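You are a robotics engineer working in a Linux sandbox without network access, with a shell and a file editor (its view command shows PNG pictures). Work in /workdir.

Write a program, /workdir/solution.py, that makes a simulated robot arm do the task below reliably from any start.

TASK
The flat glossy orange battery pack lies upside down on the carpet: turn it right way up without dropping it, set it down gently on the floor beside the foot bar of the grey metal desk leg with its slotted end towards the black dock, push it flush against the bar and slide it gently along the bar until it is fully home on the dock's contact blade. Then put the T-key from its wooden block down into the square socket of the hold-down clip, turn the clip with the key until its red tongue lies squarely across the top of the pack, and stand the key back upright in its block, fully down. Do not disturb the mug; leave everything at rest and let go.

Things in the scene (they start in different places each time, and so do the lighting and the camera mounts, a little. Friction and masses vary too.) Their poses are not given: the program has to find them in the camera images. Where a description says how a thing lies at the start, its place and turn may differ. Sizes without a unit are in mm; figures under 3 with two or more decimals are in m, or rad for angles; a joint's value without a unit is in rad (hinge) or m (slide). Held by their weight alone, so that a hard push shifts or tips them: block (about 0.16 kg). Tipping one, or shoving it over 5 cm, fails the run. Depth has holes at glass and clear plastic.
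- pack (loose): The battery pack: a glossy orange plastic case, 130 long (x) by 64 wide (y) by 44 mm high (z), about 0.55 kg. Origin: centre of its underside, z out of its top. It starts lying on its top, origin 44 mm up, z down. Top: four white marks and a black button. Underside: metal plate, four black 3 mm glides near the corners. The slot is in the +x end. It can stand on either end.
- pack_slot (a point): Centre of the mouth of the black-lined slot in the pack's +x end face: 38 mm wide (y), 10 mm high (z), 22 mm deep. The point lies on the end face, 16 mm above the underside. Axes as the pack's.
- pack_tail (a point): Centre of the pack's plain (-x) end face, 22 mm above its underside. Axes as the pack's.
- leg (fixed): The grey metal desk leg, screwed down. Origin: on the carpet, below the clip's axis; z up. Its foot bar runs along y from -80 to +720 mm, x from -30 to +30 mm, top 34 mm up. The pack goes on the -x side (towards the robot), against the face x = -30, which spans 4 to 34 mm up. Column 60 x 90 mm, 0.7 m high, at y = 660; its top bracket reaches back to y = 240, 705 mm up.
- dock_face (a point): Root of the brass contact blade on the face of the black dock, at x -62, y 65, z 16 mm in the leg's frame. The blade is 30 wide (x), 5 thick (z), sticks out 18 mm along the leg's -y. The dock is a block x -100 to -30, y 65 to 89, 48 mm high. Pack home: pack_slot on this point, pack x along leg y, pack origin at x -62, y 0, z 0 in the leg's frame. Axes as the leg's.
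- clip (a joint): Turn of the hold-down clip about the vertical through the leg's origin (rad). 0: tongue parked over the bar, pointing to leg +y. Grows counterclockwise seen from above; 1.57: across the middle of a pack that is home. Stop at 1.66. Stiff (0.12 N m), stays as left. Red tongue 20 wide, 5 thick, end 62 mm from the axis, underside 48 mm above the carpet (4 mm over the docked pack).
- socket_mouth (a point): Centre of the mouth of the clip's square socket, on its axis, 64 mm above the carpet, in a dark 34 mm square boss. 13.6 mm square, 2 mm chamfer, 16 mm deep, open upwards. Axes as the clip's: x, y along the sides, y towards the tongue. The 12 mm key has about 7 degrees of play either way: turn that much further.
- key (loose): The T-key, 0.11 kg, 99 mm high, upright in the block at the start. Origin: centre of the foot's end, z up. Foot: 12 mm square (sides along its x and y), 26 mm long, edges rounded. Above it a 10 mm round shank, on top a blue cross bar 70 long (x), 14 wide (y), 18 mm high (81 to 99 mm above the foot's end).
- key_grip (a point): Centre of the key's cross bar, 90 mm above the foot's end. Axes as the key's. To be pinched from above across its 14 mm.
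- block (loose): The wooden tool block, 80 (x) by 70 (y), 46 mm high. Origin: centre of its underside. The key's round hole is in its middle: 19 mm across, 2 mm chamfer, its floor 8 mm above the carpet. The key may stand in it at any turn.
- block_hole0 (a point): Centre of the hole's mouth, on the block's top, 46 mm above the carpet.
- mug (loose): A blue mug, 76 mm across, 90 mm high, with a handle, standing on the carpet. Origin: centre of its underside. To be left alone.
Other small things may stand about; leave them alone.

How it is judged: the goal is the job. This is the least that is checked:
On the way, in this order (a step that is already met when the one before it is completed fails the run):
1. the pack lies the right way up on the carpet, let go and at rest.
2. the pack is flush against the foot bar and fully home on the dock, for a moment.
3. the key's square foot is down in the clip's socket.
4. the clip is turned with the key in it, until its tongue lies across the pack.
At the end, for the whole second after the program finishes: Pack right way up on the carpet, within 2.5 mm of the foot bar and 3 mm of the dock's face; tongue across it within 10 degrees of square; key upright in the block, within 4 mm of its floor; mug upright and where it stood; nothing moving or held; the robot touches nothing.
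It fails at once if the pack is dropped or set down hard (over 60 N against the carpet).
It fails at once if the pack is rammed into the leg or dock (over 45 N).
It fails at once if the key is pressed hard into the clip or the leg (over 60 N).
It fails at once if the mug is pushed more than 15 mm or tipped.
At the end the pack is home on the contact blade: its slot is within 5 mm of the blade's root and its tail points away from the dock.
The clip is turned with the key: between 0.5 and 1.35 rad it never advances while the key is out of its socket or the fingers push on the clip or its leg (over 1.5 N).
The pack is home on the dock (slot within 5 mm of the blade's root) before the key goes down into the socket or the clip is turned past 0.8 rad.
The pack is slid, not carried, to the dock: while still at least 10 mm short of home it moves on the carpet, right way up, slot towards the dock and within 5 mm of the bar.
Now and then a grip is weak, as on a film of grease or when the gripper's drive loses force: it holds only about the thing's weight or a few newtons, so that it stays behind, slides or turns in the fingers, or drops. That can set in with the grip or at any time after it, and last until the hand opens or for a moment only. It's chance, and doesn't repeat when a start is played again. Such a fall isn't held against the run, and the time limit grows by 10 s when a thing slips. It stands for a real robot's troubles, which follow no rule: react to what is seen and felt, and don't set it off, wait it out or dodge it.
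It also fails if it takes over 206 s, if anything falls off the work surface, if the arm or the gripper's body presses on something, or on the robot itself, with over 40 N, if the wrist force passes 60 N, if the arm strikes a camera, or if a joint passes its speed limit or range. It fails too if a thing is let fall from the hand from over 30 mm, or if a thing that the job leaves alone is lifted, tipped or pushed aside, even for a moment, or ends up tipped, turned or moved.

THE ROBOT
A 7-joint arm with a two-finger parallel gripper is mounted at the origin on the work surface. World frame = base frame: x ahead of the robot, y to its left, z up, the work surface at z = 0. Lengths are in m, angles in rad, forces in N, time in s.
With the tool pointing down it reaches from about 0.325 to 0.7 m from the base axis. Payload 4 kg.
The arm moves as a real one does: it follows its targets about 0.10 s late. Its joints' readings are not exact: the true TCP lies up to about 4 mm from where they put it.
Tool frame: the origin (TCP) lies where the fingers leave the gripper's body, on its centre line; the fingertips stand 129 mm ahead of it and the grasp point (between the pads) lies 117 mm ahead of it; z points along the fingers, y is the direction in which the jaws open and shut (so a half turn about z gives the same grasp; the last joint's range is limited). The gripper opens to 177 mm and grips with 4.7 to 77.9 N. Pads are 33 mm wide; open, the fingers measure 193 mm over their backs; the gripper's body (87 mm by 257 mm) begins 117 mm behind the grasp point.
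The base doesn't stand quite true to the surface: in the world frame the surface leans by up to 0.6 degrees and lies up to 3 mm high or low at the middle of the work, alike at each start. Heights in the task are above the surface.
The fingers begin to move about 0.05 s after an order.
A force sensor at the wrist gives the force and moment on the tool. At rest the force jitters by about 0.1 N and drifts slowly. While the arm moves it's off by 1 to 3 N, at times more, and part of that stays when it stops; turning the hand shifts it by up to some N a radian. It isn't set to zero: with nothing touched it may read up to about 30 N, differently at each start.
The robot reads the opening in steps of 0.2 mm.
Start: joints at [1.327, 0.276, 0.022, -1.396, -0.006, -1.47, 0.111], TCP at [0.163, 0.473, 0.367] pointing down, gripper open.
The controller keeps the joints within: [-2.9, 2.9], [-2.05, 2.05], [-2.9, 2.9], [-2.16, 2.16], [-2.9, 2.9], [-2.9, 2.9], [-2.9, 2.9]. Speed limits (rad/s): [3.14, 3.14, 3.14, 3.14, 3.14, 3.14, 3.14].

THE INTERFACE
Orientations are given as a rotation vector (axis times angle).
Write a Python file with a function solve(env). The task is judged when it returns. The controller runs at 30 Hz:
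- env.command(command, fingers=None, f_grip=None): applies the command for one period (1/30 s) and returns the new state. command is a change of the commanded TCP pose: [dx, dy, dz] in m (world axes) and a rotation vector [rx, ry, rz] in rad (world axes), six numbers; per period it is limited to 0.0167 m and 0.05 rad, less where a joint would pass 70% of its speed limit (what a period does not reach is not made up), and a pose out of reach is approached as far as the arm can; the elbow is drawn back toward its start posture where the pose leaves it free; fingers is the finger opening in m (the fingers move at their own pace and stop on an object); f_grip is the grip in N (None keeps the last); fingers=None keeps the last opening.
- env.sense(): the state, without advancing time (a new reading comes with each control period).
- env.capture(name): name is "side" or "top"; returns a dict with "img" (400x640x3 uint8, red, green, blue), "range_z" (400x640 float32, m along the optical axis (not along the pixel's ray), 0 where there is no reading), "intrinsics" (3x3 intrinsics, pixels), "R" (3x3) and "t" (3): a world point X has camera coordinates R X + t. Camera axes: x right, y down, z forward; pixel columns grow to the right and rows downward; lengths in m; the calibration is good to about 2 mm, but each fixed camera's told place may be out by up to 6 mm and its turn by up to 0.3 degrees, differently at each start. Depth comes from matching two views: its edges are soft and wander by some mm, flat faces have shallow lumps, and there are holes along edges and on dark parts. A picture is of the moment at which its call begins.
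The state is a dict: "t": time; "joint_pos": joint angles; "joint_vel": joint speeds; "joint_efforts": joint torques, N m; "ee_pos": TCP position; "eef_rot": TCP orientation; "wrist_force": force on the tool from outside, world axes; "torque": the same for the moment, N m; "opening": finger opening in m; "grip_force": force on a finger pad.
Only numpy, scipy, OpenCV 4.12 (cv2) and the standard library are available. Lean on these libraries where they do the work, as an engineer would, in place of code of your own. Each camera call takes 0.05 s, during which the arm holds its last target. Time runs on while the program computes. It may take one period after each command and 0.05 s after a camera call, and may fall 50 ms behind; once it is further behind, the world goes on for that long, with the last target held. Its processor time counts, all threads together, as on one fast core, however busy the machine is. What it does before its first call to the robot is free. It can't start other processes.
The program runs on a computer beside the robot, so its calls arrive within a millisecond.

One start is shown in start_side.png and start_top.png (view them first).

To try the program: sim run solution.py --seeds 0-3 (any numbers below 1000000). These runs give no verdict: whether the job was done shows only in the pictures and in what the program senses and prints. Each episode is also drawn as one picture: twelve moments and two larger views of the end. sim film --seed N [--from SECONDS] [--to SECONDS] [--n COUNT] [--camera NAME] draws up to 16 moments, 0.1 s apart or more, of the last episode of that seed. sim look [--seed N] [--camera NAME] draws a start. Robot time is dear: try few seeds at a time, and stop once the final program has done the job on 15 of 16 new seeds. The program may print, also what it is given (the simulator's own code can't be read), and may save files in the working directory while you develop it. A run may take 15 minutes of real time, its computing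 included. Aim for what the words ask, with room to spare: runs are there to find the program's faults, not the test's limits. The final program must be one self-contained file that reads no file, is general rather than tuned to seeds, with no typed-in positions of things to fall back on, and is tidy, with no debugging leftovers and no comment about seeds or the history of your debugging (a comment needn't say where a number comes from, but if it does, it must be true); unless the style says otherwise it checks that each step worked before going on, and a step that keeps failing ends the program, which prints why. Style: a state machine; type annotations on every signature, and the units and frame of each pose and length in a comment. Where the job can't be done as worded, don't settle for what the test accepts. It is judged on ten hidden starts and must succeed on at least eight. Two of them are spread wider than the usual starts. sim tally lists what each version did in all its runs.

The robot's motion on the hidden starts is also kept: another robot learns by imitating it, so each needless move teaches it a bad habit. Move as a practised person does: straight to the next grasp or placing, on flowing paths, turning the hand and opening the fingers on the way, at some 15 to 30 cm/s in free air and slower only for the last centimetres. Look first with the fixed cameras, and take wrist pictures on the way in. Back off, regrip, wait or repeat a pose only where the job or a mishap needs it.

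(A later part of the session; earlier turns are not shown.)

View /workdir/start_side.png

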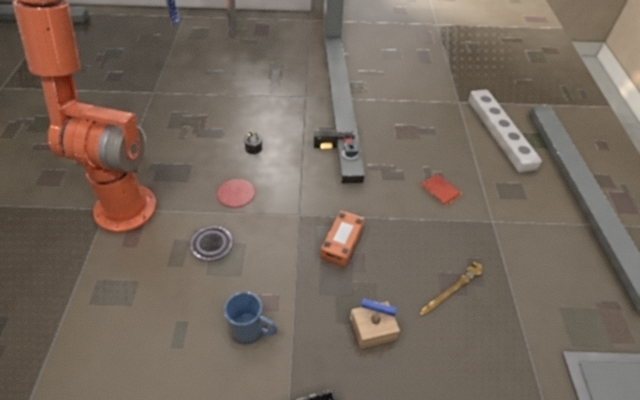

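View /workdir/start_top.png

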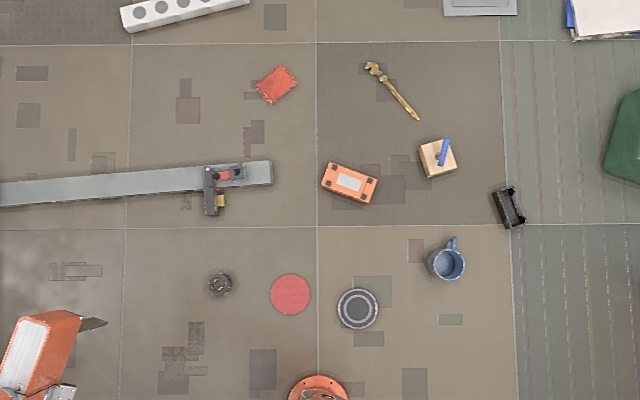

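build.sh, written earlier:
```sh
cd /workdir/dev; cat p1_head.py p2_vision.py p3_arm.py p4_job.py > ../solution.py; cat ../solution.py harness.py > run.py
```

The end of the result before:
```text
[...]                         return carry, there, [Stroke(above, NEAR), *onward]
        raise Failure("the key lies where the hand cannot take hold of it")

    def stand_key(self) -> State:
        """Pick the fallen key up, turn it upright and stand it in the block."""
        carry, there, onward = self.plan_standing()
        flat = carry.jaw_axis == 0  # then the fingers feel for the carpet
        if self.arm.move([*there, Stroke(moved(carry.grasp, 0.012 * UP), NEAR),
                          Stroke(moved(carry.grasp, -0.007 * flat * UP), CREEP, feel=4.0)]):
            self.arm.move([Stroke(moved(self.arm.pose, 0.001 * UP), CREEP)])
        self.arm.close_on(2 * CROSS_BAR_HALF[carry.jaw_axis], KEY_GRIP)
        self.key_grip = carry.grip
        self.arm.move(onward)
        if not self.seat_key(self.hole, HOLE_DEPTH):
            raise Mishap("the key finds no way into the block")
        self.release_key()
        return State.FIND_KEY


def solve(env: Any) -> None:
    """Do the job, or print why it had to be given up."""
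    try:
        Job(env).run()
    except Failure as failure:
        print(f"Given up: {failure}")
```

```bash
cd /workdir/dev; cat p1_head.py; cat p4_job.py
```

```bash
cd /workdir/dev; cat p3_arm.py; cat ed.py harness.py build.sh
```

```bash
cd /workdir/dev; cat p2_vision.py
```

```text
"""Turn the battery pack over, dock it, lock the clip with the T-key and put the key back.

Units are m, rad, N and s. "World" is the robot's base frame, with the carpet taken as z = 0.
A hand pose is (x, y, z, yaw, tilt): the grasp point in the world, the heading of the tool's
x axis, and the lean of the hand towards that heading. The jaws always close horizontally.
"""
from __future__ import annotations

import itertools
from collections import Counter, deque
from contextlib import suppress
from dataclasses import dataclass
from enum import Enum, auto
from typing import Any, Callable, Iterator, Sequence

import cv2
import numpy as np
from scipy import ndimage, signal
from scipy.optimize import least_squares
from scipy.spatial.transform import Rotation

Array = np.ndarray
UP = np.array([0.0, 0.0, 1.0])  # world

# Sizes of the things, m.
PACK_HALF = np.array([0.065, 0.032, 0.022])  # pack frame, whose origin here is the pack's centre
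GLIDE = 0.003  # how far the glides stand out from the case
SLOT = np.array([0.065, 0.0, -0.006])  # centre of the slot's mouth, pack frame
BUTTON = np.array([-0.040, 0.0, 0.022])  # the black button, pack frame
SEAM = 0.043  # x of the dark line that runs round the case near its slotted end, pack frame
PACK_HOME = np.array([-0.062, 0.0, 0.022])  # centre of the docked pack, leg frame
SOCKET_MOUTH, SOCKET_DEPTH = 0.064, 0.016  # height above the carpet; depth below the mouth
HOLE_MOUTH, HOLE_DEPTH = 0.046, 0.038  # the same for the hole in the block
TONGUE_TOP = 0.053  # above the carpet
CROSS_BAR_HALF = np.array([0.035, 0.007, 0.009])  # key frame, whose origin here is the bar's centre
KEY_LENGTH = 0.090  # from the cross bar's centre to the foot's end
FOOT = -KEY_LENGTH * UP  # the foot's end, key frame
KEY_PLAY = np.radians(13)  # the hand's lead over the turning clip: the socket's play and the grip's give

# Sizes of the hand, m, tool frame.
GRASP_AHEAD = 0.117  # from the TCP to the grasp point
TIP_AHEAD = 0.012  # from the grasp point to the fingertips
PAD_HALF_WIDTH = 0.0165
FINGER_THICKNESS = 0.008


class Failure(Exception):
    """The job cannot go on; the message says why."""


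class Mishap(Exception):
    """A step went wrong in a way that a fresh look and another try may mend."""


class NoPath(Mishap):
    """There is no clear path within reach between two hand poses."""


# ---------------------------------------------------------------------------------- geometry

def rot_z(angle: float) -> Array:
    """Matrix of a turn about z, rad."""
    cos, sin = np.cos(angle), np.sin(angle)
    return np.array([[cos, -sin, 0.0], [sin, cos, 0.0], [0.0, 0.0, 1.0]])


def heading(vector: Array) -> float:
    """Direction of a vector seen from above, rad."""
    return float(np.arctan2(vector[1], vector[0]))


def wrap(angle: float, period: float = 2 * np.pi) -> float:
    """The angle brought within half a period of zero, rad."""
    return (angle + period / 2) % period - period / 2


def capped(vector: Array, most: float) -> Array:
    """The vector, shortened to a length if it is longer."""
    return vector * most / max(most, np.linalg.norm(vector))


def box_points(low: Sequence[float], high: Sequence[float], counts: Sequence[int]) -> Array:
    """A regular grid of points that fills a box, m, in the frame of its corners."""
    return np.array(list(itertools.product(*map(np.linspace, low, high, counts))))


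PACK_BODY = box_points(-PACK_HALF, PACK_HALF, (10, 6, 3))  # pack frame


@dataclass
class Frame:
    """A rigid pose: axes as columns and origin (m), both in the parent frame."""
    rot: Array
    pos: Array

    def out(self, points: Array | Sequence[float]) -> Array:
        """Points of this frame in the parent frame, m."""
        return np.asarray(points) @ self.rot.T + self.pos

    def into(self, points: Array) -> Array:
        """Points of the parent frame in this frame, m."""
        return (points - self.pos) @ self.rot

    def __matmul__(self, child: Frame) -> Frame:
        return Frame(self.rot @ child.rot, self.out(child.pos))

    def inverse(self) -> Frame:
        return Frame(self.rot.T, -self.pos @ self.rot)

    def slid(self, change: Array) -> Frame:
        """This pose shifted by (x, y) in m and turned about its own vertical in rad."""
        return Frame(rot_z(change[2]) @ self.rot, self.pos + [change[0], change[1], 0.0])

    def pivoted(self, change: Array, axis: int) -> Frame:
        """This pose shifted along its other two axes (m) and turned about its own `axis` (rad)."""
        turn = Rotation.from_rotvec(np.eye(3)[axis] * change[2]).as_matrix()
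        return self @ Frame(turn, np.insert(change[:2], axis, 0.0))


# --------------------------------------------------------------------------------------- job

PACK_GRIP, KEY_GRIP = 35.0, 50.0  # N
PACK_LIFT = 0.028  # straight up before and after a carry, m
RELEASE = 0.014  # the fingers open this much to let go, m
PUSH = 0.035  # speed at which the pack meets the bar and the dock, m/s
PUSH_HEIGHT = 0.024  # of the grasp point while the fingers push the pack, m
KEY_IN_HAND = Frame(np.diag([1.0, -1.0, -1.0]), np.array([0.0, 0.0, -0.003]))  # from the grasp point, tool axes
BERTHS = (0.015, 0.005, 0.0)  # kept from clutter, m: the widest that leaves a way
TRIES = 6  # of any one state


class State(Enum):
    SURVEY = auto()
    GRASP_PACK = auto()
    CARRY_PACK = auto()
    PUSH_TO_BAR = auto()
    SLIDE_HOME = auto()
    FIND_PACK = auto()
    GRASP_KEY = auto()
    SHOW_KEY = auto()
    INSERT_KEY = auto()
    TURN_CLIP = auto()
    RETURN_KEY = auto()
    FIND_KEY = auto()
    STAND_KEY = auto()
    DONE = auto()


class Job:
    """The state machine. Each state is a method that does a step, checks it and names the next."""

    # What is known of the scene: world poses and points, m.
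    leg: Frame
    pack: Frame
    key: Frame  # where it last stood or lay
    hole: Array  # mouth of the hole in the block
    clutter: Array  # points on everything else
    clip_angle: float  # rad
    carry: Carry  # of the pack, under way
    key_yaw: float  # of the hand as it drew the key from the block, rad
    rim_force: Array  # on the key where it last met a hole's rim, N, world
    key_grip: Frame  # the key's pose in the hand

    def __init__(self, env: Any) -> None:
        self.env = env
        self.arm = Arm(env)
        self.cameras: dict[str, Frame] = {}  # world poses
        self.berth = BERTHS[0]
        self.docked = False
        self.clip_is_known = True  # no longer so from when it is turned until it is seen again
        self.hole_is_rough = True  # until the key has been seen in the hand that drew it out

    def run(self) -> None:
        """Go from state to state until the job is done; after a mishap, look afresh."""
        state = State.SURVEY
        visits: Counter[State] = Counter()
        while state is not State.DONE:
            visits[state] += 1
            if visits[state] > TRIES + 2 * (state in (State.GRASP_PACK, State.CARRY_PACK)):
                raise Failure(f"{state.name} keeps failing")
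            try:
                state = getattr(self, state.name.lower())()
            except Mishap as mishap:
                print(f"{state.name}: {mishap}")
                if state is not State.SURVEY:
                    state = State.FIND_KEY if self.docked else State.FIND_PACK

    # ---- looking and getting about

    def look(self, name: str) -> View:
        """A picture from a fixed camera."""
        shot = self.env.capture(name)
        if name not in self.cameras:
            self.cameras[name] = levelled_camera(shot)
        self.arm.state = self.env.sense()
        self.arm.rebase(self.arm.pose)
        return View(shot, self.cameras[name])

    def recentre(self, shift: Array) -> None:
        """Shift the cameras, and all that they have placed, by a world vector (m) to agree with the arm."""
        shift = shift * [1, 1, 0]
        for frame in (self.leg, self.pack, self.key, *self.cameras.values()):
            frame.pos = frame.pos + shift
        self.hole = self.hole + shift
        self.clutter = self.clutter + shift

    def terrain(self, pack: bool = True, key: bool = True) -> Terrain:
        """The obstacles, with or without the pack and the key."""
        loose = [self.pack.out(PACK_BODY)] * pack + [self.key.out(KEY_BODY)] * key
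        return Terrain(self.clutter, self.berth, np.vstack([self.leg.out(LEG_BODY), *loose]))

    def approach(self, start: Array, end: Array, opening: float) -> list[Stroke]:
        """Strokes that draw the empty hand out of one hand pose and take it, at an opening (m), to another."""
        terrain = self.terrain()
        now = self.arm.state["opening"]
        body = np.vstack([hand_points(each) for each in np.linspace(now, opening, 5)])
        exits = (backed_off(start, distance) for distance in np.arange(0.0, 0.15, 0.01))
        clear = next((pose for pose in exits if terrain.clearance(pose, body) > 0.02), start)
        route = terrain.route(clear, end, hand_points(opening))
        for stroke in route:  # the fingers must be ready on arrival
            stroke.fingers, stroke.seconds = opening, (abs(opening - now) / FINGER_SPEED + 0.1) / len(route)
        return [Stroke(clear, 0.18), *route]

    def empty_hand(self) -> None:
        """After a mishap: come to rest, stop pressing, and put down whatever is still held."""
        arm = self.arm
        arm.held_width = None
        arm.unload()
        arm.wait(12)
        if arm.fingers == 0.0 and arm.state["opening"] > 0.004:
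            arm.move([Stroke(moved(arm.pose, (0.005 - arm.pose[2]) * UP), 0.03, feel=4.0)])
            arm.let_go(RELEASE)

    def step_aside(self, point: Array) -> None:
        """Take the empty hand out of both cameras' view of a world point, m."""
        bearing = min(heading(point) + 0.7, 1.1)
        drawn = backed_off(self.arm.pose, 0.05 * (self.arm.pose[2] < 0.19))
        raised = np.r_[drawn[:2], 0.2, drawn[3], drawn[4] / 3]
        lookout = np.r_[rot_z(bearing) @ [0.46, 0.0, 0.2], np.clip(drawn[3], bearing - 1.5, bearing + 1.5), 0.0]
        self.arm.move([Stroke(drawn, NEAR), Stroke(raised, FAST), Stroke(lookout, FAST)])

    def survey(self) -> State:
        """Find everything before the arm moves."""
        top, side = self.look("top"), self.look("side")
        leg, key = find_leg(top), find_key(top)
        if leg is None or key is None:
            raise Mishap("the desk leg is not in sight" if leg is None else "the key is not in sight")
        pack = find_pack(top, side, leg.rot @ np.array([[0, -1, 0], [-1, 0, 0], [0, 0, -1]]))
        clip_angle = find_clip_angle(top, leg)
        if pack is None or clip_angle is None:
            raise Mishap("the pack is not in sight" if pack is None else "the clip's tongue is not in sight")
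        key.pos[2] = HOLE_MOUTH - HOLE_DEPTH + KEY_LENGTH
        self.leg, self.pack, self.key, self.clip_angle = leg, pack, key, clip_angle
        self.hole = np.r_[key.pos[:2], HOLE_MOUTH]
        self.clutter = find_clutter(top, leg, pack, key)
        from_side = refine_pack(side, pack)
        if from_side is not None:  # the two cameras' errors are independent: take their mean
            apart = from_side.pos - pack.pos
            self.cameras["side"].pos = self.cameras["side"].pos - apart
            self.recentre(apart / 2)
        return self.next_for_pack()

    # ---- the pack

    def next_for_pack(self) -> State:
        """Push the pack if it lies the right way up beside the bar, and carry it on if not."""
        local = self.leg.inverse() @ self.pack
        facing = local.rot[2, 2] > 0.9 and local.rot[1, 0] > np.cos(0.25)
        beside = -0.125 < local.pos[0] < -0.05 and -0.068 < local.pos[1] < 0.01
        return State.PUSH_TO_BAR if facing and beside else State.GRASP_PACK

    def carry_route(self, carry: Carry, terrain: Terrain) -> list[Stroke]:
        """Strokes from the grasp to above the place, high enough there for the pack to have turned."""
        body = np.vstack([hand_points(2 * PACK_HALF[carry.jaw_axis]), carry.grip.out(PACK_BODY)])
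        centre = hand_frame(carry.place).out(carry.grip.pos)
        lifted = moved(carry.grasp, PACK_LIFT * UP)
        above = moved(carry.place, max(0.085 - centre[2], PACK_LIFT) * UP)
        return [Stroke(lifted, NEAR), *terrain.route(lifted, above, body)]

    def way_to_pack(self, carry: Carry) -> list[Stroke]:
        """Strokes that bring the open fingers astride the pack."""
        apart = carry.grasp - self.arm.pose
        astride = self.arm.state["opening"] > 2 * PACK_HALF[carry.jaw_axis] and np.linalg.norm(apart[:3]) < 0.04
        if astride and abs(apart[3]) < 0.1:
            return [Stroke(carry.grasp, NEAR, fingers=carry.opening)]
        return [*self.approach(self.arm.pose, backed_off(carry.grasp, 0.085), carry.opening), Stroke(carry.grasp, NEAR)]

    def plan_carry(self) -> Carry:
        """The best carry of the pack that is within reach and clear of everything."""
        for self.berth in BERTHS:
            terrain = self.terrain(pack=False)
            for carry in pack_carries(self.pack, self.leg, self.arm.pose):
                letting_go = hand_points(2 * PACK_HALF[carry.jaw_axis] + RELEASE)
                if (terrain.clearance(carry.grasp, hand_points(carry.opening)) > 0.004
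                        and terrain.clearance(carry.place, letting_go) > 0.004
                        and terrain.clearance(carry.place, carry.grip.out(PACK_BODY)) > -0.001
                        and all(map(reachable, (carry.grasp, backed_off(carry.grasp, 0.085), carry.place)))):
                    with suppress(NoPath):
                        self.carry_route(carry, terrain)
                        self.way_to_pack(carry)
                        return carry
        raise Failure("the pack lies where the hand cannot take hold of it")

    def grasp_pack(self) -> State:
        """Take the pack across its sides, with the hand leaning so that it can turn it."""
        self.carry = carry = self.plan_carry()
        self.arm.move(self.way_to_pack(carry))
        self.arm.settle()
        self.arm.close_on(2 * PACK_HALF[carry.jaw_axis], PACK_GRIP)
        carry.grip.pos = hand_frame(self.arm.measured()).into(self.pack.pos) * [1, 0, 1]
        return State.CARRY_PACK

    def carry_pack(self) -> State:
        """Lift and turn the pack, lower it until the carpet is felt, and let go."""
        carry = self.carry
        try:
            self.arm.move(self.carry_route(carry, self.terrain(pack=False)))
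        finally:  # if it falls, it most likely lands as it was last held
            self.pack = hand_frame(self.arm.measured()) @ carry.grip
        top = self.look("top")
        hand = hand_frame(self.arm.measured())
        expected = hand @ carry.grip
        seen = find_held_pack(top, hand, expected, carry.jaw_axis)
        slip = expected.inverse() @ seen
        slipped = Rotation.from_matrix(slip.rot).magnitude() > 0.01 or np.linalg.norm(slip.pos) > 0.022
< truncated lines 326-371 >
...until the bar is felt."""
        local = self.leg.inverse() @ self.pack
        start = local.out(PACK_BODY)[:, 0].min() - FINGER_THICKNESS - 0.015
        flush = PACK_HOME[0] - PACK_HALF[1] - FINGER_THICKNESS
        y = local.pos[1]
        strokes = [*self.approach(self.arm.pose, self.pusher(start, y, 0.075), 0.0),
                   Stroke(self.pusher(start, y), NEAR),
                   Stroke(self.pusher(flush - 0.005, y), 0.06, feel=11.0),
                   Stroke(self.pusher(flush + 0.025, y), PUSH, feel=10.0)]
        if not self.arm.move(strokes):
            raise Mishap("the bar was not felt behind the pack")
        error = self.leg.into(self.arm.measured()[:3])[0] + self.arm.state["opening"] / 2 - flush
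        if error < -0.012:
            raise Mishap("the pack stopped short of the bar")
        self.recentre(error * self.leg.rot[:, 0])
        self.pack = self.leg @ Frame(rot_z(np.pi / 2), np.array([PACK_HOME[0], y, PACK_HOME[2]]))
        return State.SLIDE_HOME

    def slide_home(self) -> State:
        """Go round to the pack's tail and slide it along the bar, on both fingers' edges, to the dock."""
        x, y, _ = self.leg.into(self.arm.pose[:3])
        home = -PACK_HALF[0] - PAD_HALF_WIDTH
        behind = y + home - 0.018
        middle = PACK_HOME[0] - 0.002
        strokes = [Stroke(self.pusher(x - 0.014, y - 0.01), NEAR), Stroke(self.pusher(x - 0.014, behind), 0.18),
                   Stroke(self.pusher(middle, behind), NEAR, fingers=0.026),
                   Stroke(self.pusher(middle, min(y + home, home - 0.02) + 0.005), 0.06, feel=13.0),
                   Stroke(self.pusher(middle + 0.003, home + 0.035), PUSH, feel=13.0)]
        if not self.arm.move(strokes):
            raise Mishap("the dock was not felt ahead of the pack")
        error = self.leg.into(self.arm.measured()[:3])[1] - home
        if error < -0.011:
            raise Mishap("the pack stopped short of the dock")
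        self.recentre(error * self.leg.rot[:, 1])
        self.pack = self.leg @ Frame(rot_z(np.pi / 2), PACK_HOME)
        return State.GRASP_KEY

    def check_docked(self) -> None:
        """See that the pack lies at the dock and against the bar."""
        seen = refine_pack(self.look("top"), self.pack)
        if seen is None:
            raise Mishap("the pack is not at the dock")
        gap = PACK_HOME - self.leg.into(seen.pos)
        if gap[0] > 0.004 or gap[1] > 0.005:
            raise Mishap("the pack is not fully home")
        self.docked = True

    def find_pack(self) -> State:
        """After a mishap: see how the pack lies now, moving the hand only if it is in the way."""
        self.empty_hand()
        pack = find_pack(self.look("top"), self.look("side"), self.pack.rot)
        for point in (self.arm.pose[:3], self.socket()):
            if pack is None:
                self.step_aside(point)
                pack = find_pack(self.look("top"), self.look("side"), self.pack.rot)
        if pack is None:
            raise Failure("the pack is not in sight, or does not rest on one of its faces")
        self.pack = pack
        return self.next_for_pack()

    # ---- the key

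    def socket(self) -> Array:
        """The mouth of the clip's socket, world, m."""
        return self.leg.out(SOCKET_MOUTH * UP)

    def clip_is_across(self) -> bool:
        """Whether the tongue, as last seen, lies squarely across the pack."""
        return self.clip_angle > np.radians(83.5)

    def key_is_in(self, mouth: Array, depth: float) -> bool:
        """Whether the key, as last seen, stands on the floor of a hole with this mouth (world, m) and depth (m)."""
        apart = self.key.out(FOOT) - (mouth - depth * UP)
        return bool(np.linalg.norm(apart[:2]) < 0.012 and abs(apart[2]) < 0.007)

    def key_pose(self, foot: Array, yaw: float) -> Array:
        """The hand pose, at a yaw (rad), that holds the key upright with its foot's end at a world point."""
        shank = self.key_grip.rot[:, 2]
        pose = np.r_[np.zeros(3), yaw, np.arctan2(-shank[0], -shank[2])]
        return moved(pose, foot - (hand_frame(pose) @ self.key_grip).out(FOOT))

    def foot(self) -> Array:
        """The end of the held key's foot, world, m."""
        return (hand_frame(self.arm.measured()) @ self.key_grip).out(FOOT)

    def grasp_key(self) -> State:
        """Pinch the upright key's cross bar from above."""
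        square = heading(self.leg.rot[:, 0]) + self.clip_angle
        yaw = square + wrap(heading(self.key.rot[:, 0]) - square, np.pi)
        grasp = np.r_[self.key.pos + KEY_IN_HAND.pos, yaw, 0.0]
        start = self.arm.pose if self.docked else moved(self.arm.pose, -0.012 * self.leg.rot[:, 1])
        self.arm.move([Stroke(start, 0.08), *self.approach(start, moved(grasp, 0.045 * UP), 0.042),
                       Stroke(moved(grasp, 0.008 * UP), NEAR), Stroke(grasp, 0.05)])
        if not self.docked:
            self.check_docked()
        self.arm.settle()
        self.arm.close_on(2 * CROSS_BAR_HALF[1], KEY_GRIP)
        hand = hand_frame(self.arm.measured())
        self.key_grip = Frame(KEY_IN_HAND.rot, hand.into(self.key.pos) * UP)
        self.key = hand @ self.key_grip
        if self.key_is_in(self.socket(), SOCKET_DEPTH):
            return State.RETURN_KEY if self.clip_is_across() else State.TURN_CLIP
        if self.key_is_in(self.hole, HOLE_DEPTH):
            self.hole, self.hole_is_rough, self.key_yaw = np.r_[self.key.pos[:2], HOLE_MOUTH], True, yaw
        return State.SHOW_KEY

    def carry_key(self, mouth: Array, yaw: float, untwist: float = 0.0) -> None:
        """Lift the held key clear and bring it upright above a world point (m), at a hand yaw (rad)."""
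        terrain = self.terrain(key=False)
        body = np.vstack([hand_points(self.arm.state["opening"]), self.key_grip.out(KEY_BODY)])
        eased = self.arm.pose - [0.0, 0.0, -0.002, untwist, 0.0]
        lifted = moved(eased, max(0.0, 0.028 - terrain.clearance(eased, body)) * UP)
        above = self.key_pose(mouth + 0.03 * UP, yaw)
        self.arm.move([Stroke(eased, NEAR, guided=True), Stroke(lifted, NEAR, guided=True),
                       *terrain.route(lifted, above, body), Stroke(self.key_pose(mouth + 0.016 * UP, yaw), NEAR)])

    def show_key(self) -> State:
        """Hold the key over the socket and see how it sits between the pads, beside the docked pack."""
        self.carry_key(self.socket(), heading(self.leg.rot[:, 0]) + wrap(self.clip_angle, np.pi / 2))
        side = self.look("side")
        pack = refine_pack(side, self.pack)
        hand = hand_frame(self.arm.measured())
        hand.pos += 0.0 if pack is None else pack.pos - self.pack.pos  # as this camera would place it
        key = find_held_key(side, hand @ self.key_grip)
        if key is not None:
            self.key_grip = hand.inverse() @ key
            if self.hole_is_rough:
                self.hole, self.hole_is_rough = self.hole + self.key.rot[:, 0] * self.key_grip.pos[0], False
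        if self.clip_is_across():
            self.see_block(self.look("top"))
            return State.RETURN_KEY
        return State.INSERT_KEY

    def seat_key(self, mouth: Array, depth: float) -> bool:
        """Lower the held key into a hole, given its mouth (world, m) and depth (m); True once it is down.

        If it lands on the rim, try around that spot, first where the rim pushed it.
        """
        def lower(lead_in: list[Stroke], aim: Array) -> bool:
            def at(height: float) -> Array:
                return self.key_pose(aim + height * UP, self.arm.pose[3])

            strokes = [Stroke(at(-0.004), CREEP, feel=4.0), Stroke(at(0.008 - depth), 0.06, feel=5.0, guided=True),
                       Stroke(at(-0.012 - depth), CREEP, feel=5.0, guided=True)]
            if not self.arm.move([*(lead_in or [Stroke(at(0.008), 0.05, feel=4.0)]), *strokes], tare=not lead_in):
                self.arm.let_go(RELEASE)
                raise Mishap("the key has come to rest, but slid up between the fingers")
            return self.foot()[2] < mouth[2] - depth + 0.005 and self.arm.contact_force()[2] > 3.5

        if lower([], mouth):
            return True
        pushed = heading(self.arm.contact_force())
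        rings = [(radius, bearing) for radius, count in ((0.0035, 6), (0.007, 10))
                 for bearing in sorted(np.linspace(-np.pi, np.pi, count, endpoint=False), key=abs)]
        for radius, bearing in rings:
            self.press_key()
            if self.foot()[2] < mouth[2] - 0.45 * depth:
                return True
            aim = mouth + radius * rot_z(pushed + bearing)[:, 0]
            raised = moved(self.arm.pose, 0.006 * UP)
            over = np.r_[self.key_pose(aim, raised[3])[:2], raised[2:]]
            if lower([Stroke(raised, 0.05), Stroke(over, 0.03)], aim):
                return True
        return False

    def press_key(self) -> None:
        """Press the key down lightly, giving way sideways so that a chamfer can lead it in."""
        heights: deque[float] = deque(maxlen=12)
        for _ in range(4 * RATE):
            force = self.arm.contact_force()
            sideways = force * [1, 1, 0] - capped(force * [1, 1, 0], 0.6)
            self.arm.nudge(np.r_[0.00012 * sideways - 0.00005 * (10.0 - force[2]) * UP, 0.0, 0.0])
            heights.append(self.arm.pose[2])
            if force[2] > 7.0 and len(heights) == heights.maxlen and np.ptp(heights) < 0.0003:
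                return

    def insert_key(self) -> State:
        """Put the key's foot down into the socket."""
        if self.seat_key(self.socket(), SOCKET_DEPTH):
            return State.TURN_CLIP
        print("INSERT_KEY: the key finds no way into the socket")
        return State.RETURN_KEY

    def turn_clip(self) -> State:
        """Turn the key about its own axis, by its play further than the clip has to go."""
        start = self.arm.pose[3]
        square = start + wrap(heading(self.leg.rot[:, 0]) + self.clip_angle - start, np.pi / 2)
        end = square + np.pi / 2 - self.clip_angle + KEY_PLAY
        foot = self.foot() + 0.001 * UP
        self.clip_is_known = False
        self.arm.move([Stroke(self.key_pose(foot, yaw), NEAR, guided=True) for yaw in np.linspace(start, end, 8)])
        return State.RETURN_KEY

    def return_key(self) -> State:
        """Draw the key out and stand it in its block; start afresh from there if the clip is not across."""
        self.carry_key(self.hole, self.key_yaw, untwist=0.0 if self.clip_is_known else 0.6 * KEY_PLAY)
        if not self.clip_is_known:
            self.see_clip(self.look("top"))
        if not self.seat_key(self.hole, HOLE_DEPTH):
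            print("RETURN_KEY: the key finds no way into the block")
            return State.SHOW_KEY
        self.release_key()
        if not self.clip_is_across():
            print("RETURN_KEY: the clip is not across yet")
            return State.GRASP_KEY
        self.arm.move([Stroke(moved(self.arm.pose, 0.11 * UP), 0.2)])
        if not key_stands_at(self.look("side"), self.key):
            raise Mishap("the key is not standing in the block")
        return State.DONE

    def release_key(self) -> None:
        """Let go of the key that stands on the floor of the block's hole."""
        self.key = Frame(rot_z(self.arm.pose[3]), np.r_[self.foot()[:2], HOLE_MOUTH - HOLE_DEPTH + KEY_LENGTH])
        self.arm.let_go(RELEASE)

    def see_clip(self, top: View) -> None:
        """Measure the clip's turn."""
        angle = find_clip_angle(top, self.leg)
        if angle is None:
            raise Mishap("the clip's tongue is not in sight")
        self.clip_angle, self.clip_is_known = angle, True

    def see_block(self, top: View) -> None:
        """Follow the block if it has been knocked aside."""
        block = find_block(top, self.hole)
        if block is not None and np.linalg.norm(block - self.hole) > 0.006:
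            self.hole = block

    def find_key(self) -> State:
        """After a mishap: see where the key is now, and how far the clip has come."""
        self.empty_hand()
        for point in [self.arm.pose[:3]] * self.clip_is_known + [self.socket()]:
            self.step_aside(point)
            top = self.look("top")
            key = find_key(top)
            if key is not None:
                break
        else:
            raise Failure("the key is not in sight")
        self.key = key
        if not self.clip_is_known:
            self.see_clip(top)
        self.see_block(top)
        if key.rot[2, 2] < 0.9:
            return State.STAND_KEY
        if self.key_is_in(self.socket(), SOCKET_DEPTH):
            key.pos = self.socket() - SOCKET_DEPTH * UP - FOOT
        elif self.key_is_in(self.hole, HOLE_DEPTH) and self.clip_is_across():
            return State.DONE
        return State.GRASP_KEY

    def plan_standing(self) -> tuple[Carry, list[Stroke], list[Stroke]]:
        """A clear way to stand the fallen key up: the carry, and the strokes before and after the grasp."""
        for self.berth in BERTHS:
            terrain = self.terrain(key=False)
            for carry in key_carries(self.key, self.hole + 0.02 * UP):
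                holding = hand_points(2 * CROSS_BAR_HALF[carry.jaw_axis])
                above, seated = moved(carry.grasp, 0.06 * UP), moved(carry.place, -0.06 * UP)
                if (terrain.clearance(carry.grasp, hand_points(carry.opening)) > -0.002 and reachable(carry.grasp)
                        and terrain.clearance(seated, holding) > 0.005 and reachable(seated)):
                    with suppress(NoPath):
                        there = self.approach(self.arm.pose, above, carry.opening)
                        onward = terrain.route(above, carry.place, np.vstack([holding, carry.grip.out(KEY_BODY)]))
                        return carry, there, [Stroke(above, NEAR), *onward]
        raise Failure("the key lies where the hand cannot take hold of it")

    def stand_key(self) -> State:
        """Pick the fallen key up, turn it upright and stand it in the block."""
        carry, there, onward = self.plan_standing()
        flat = carry.jaw_axis == 0  # then the fingers feel for the carpet
        if self.arm.move([*there, Stroke(moved(carry.grasp, 0.012 * UP), NEAR),
                          Stroke(moved(carry.grasp, -0.007 * flat * UP), CREEP, feel=4.0)]):
            self.arm.move([Stroke(moved(self.arm.pose, 0.001 * UP), CREEP)])
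        self.arm.close_on(2 * CROSS_BAR_HALF[carry.jaw_axis], KEY_GRIP)
        self.key_grip = carry.grip
        self.arm.move(onward)
        if not self.seat_key(self.hole, HOLE_DEPTH):
            raise Mishap("the key finds no way into the block")
        self.release_key()
        return State.FIND_KEY


def solve(env: Any) -> None:
    """Do the job, or print why it had to be given up."""
    try:
        Job(env).run()
    except Failure as failure:
        print(f"Given up: {failure}")
```

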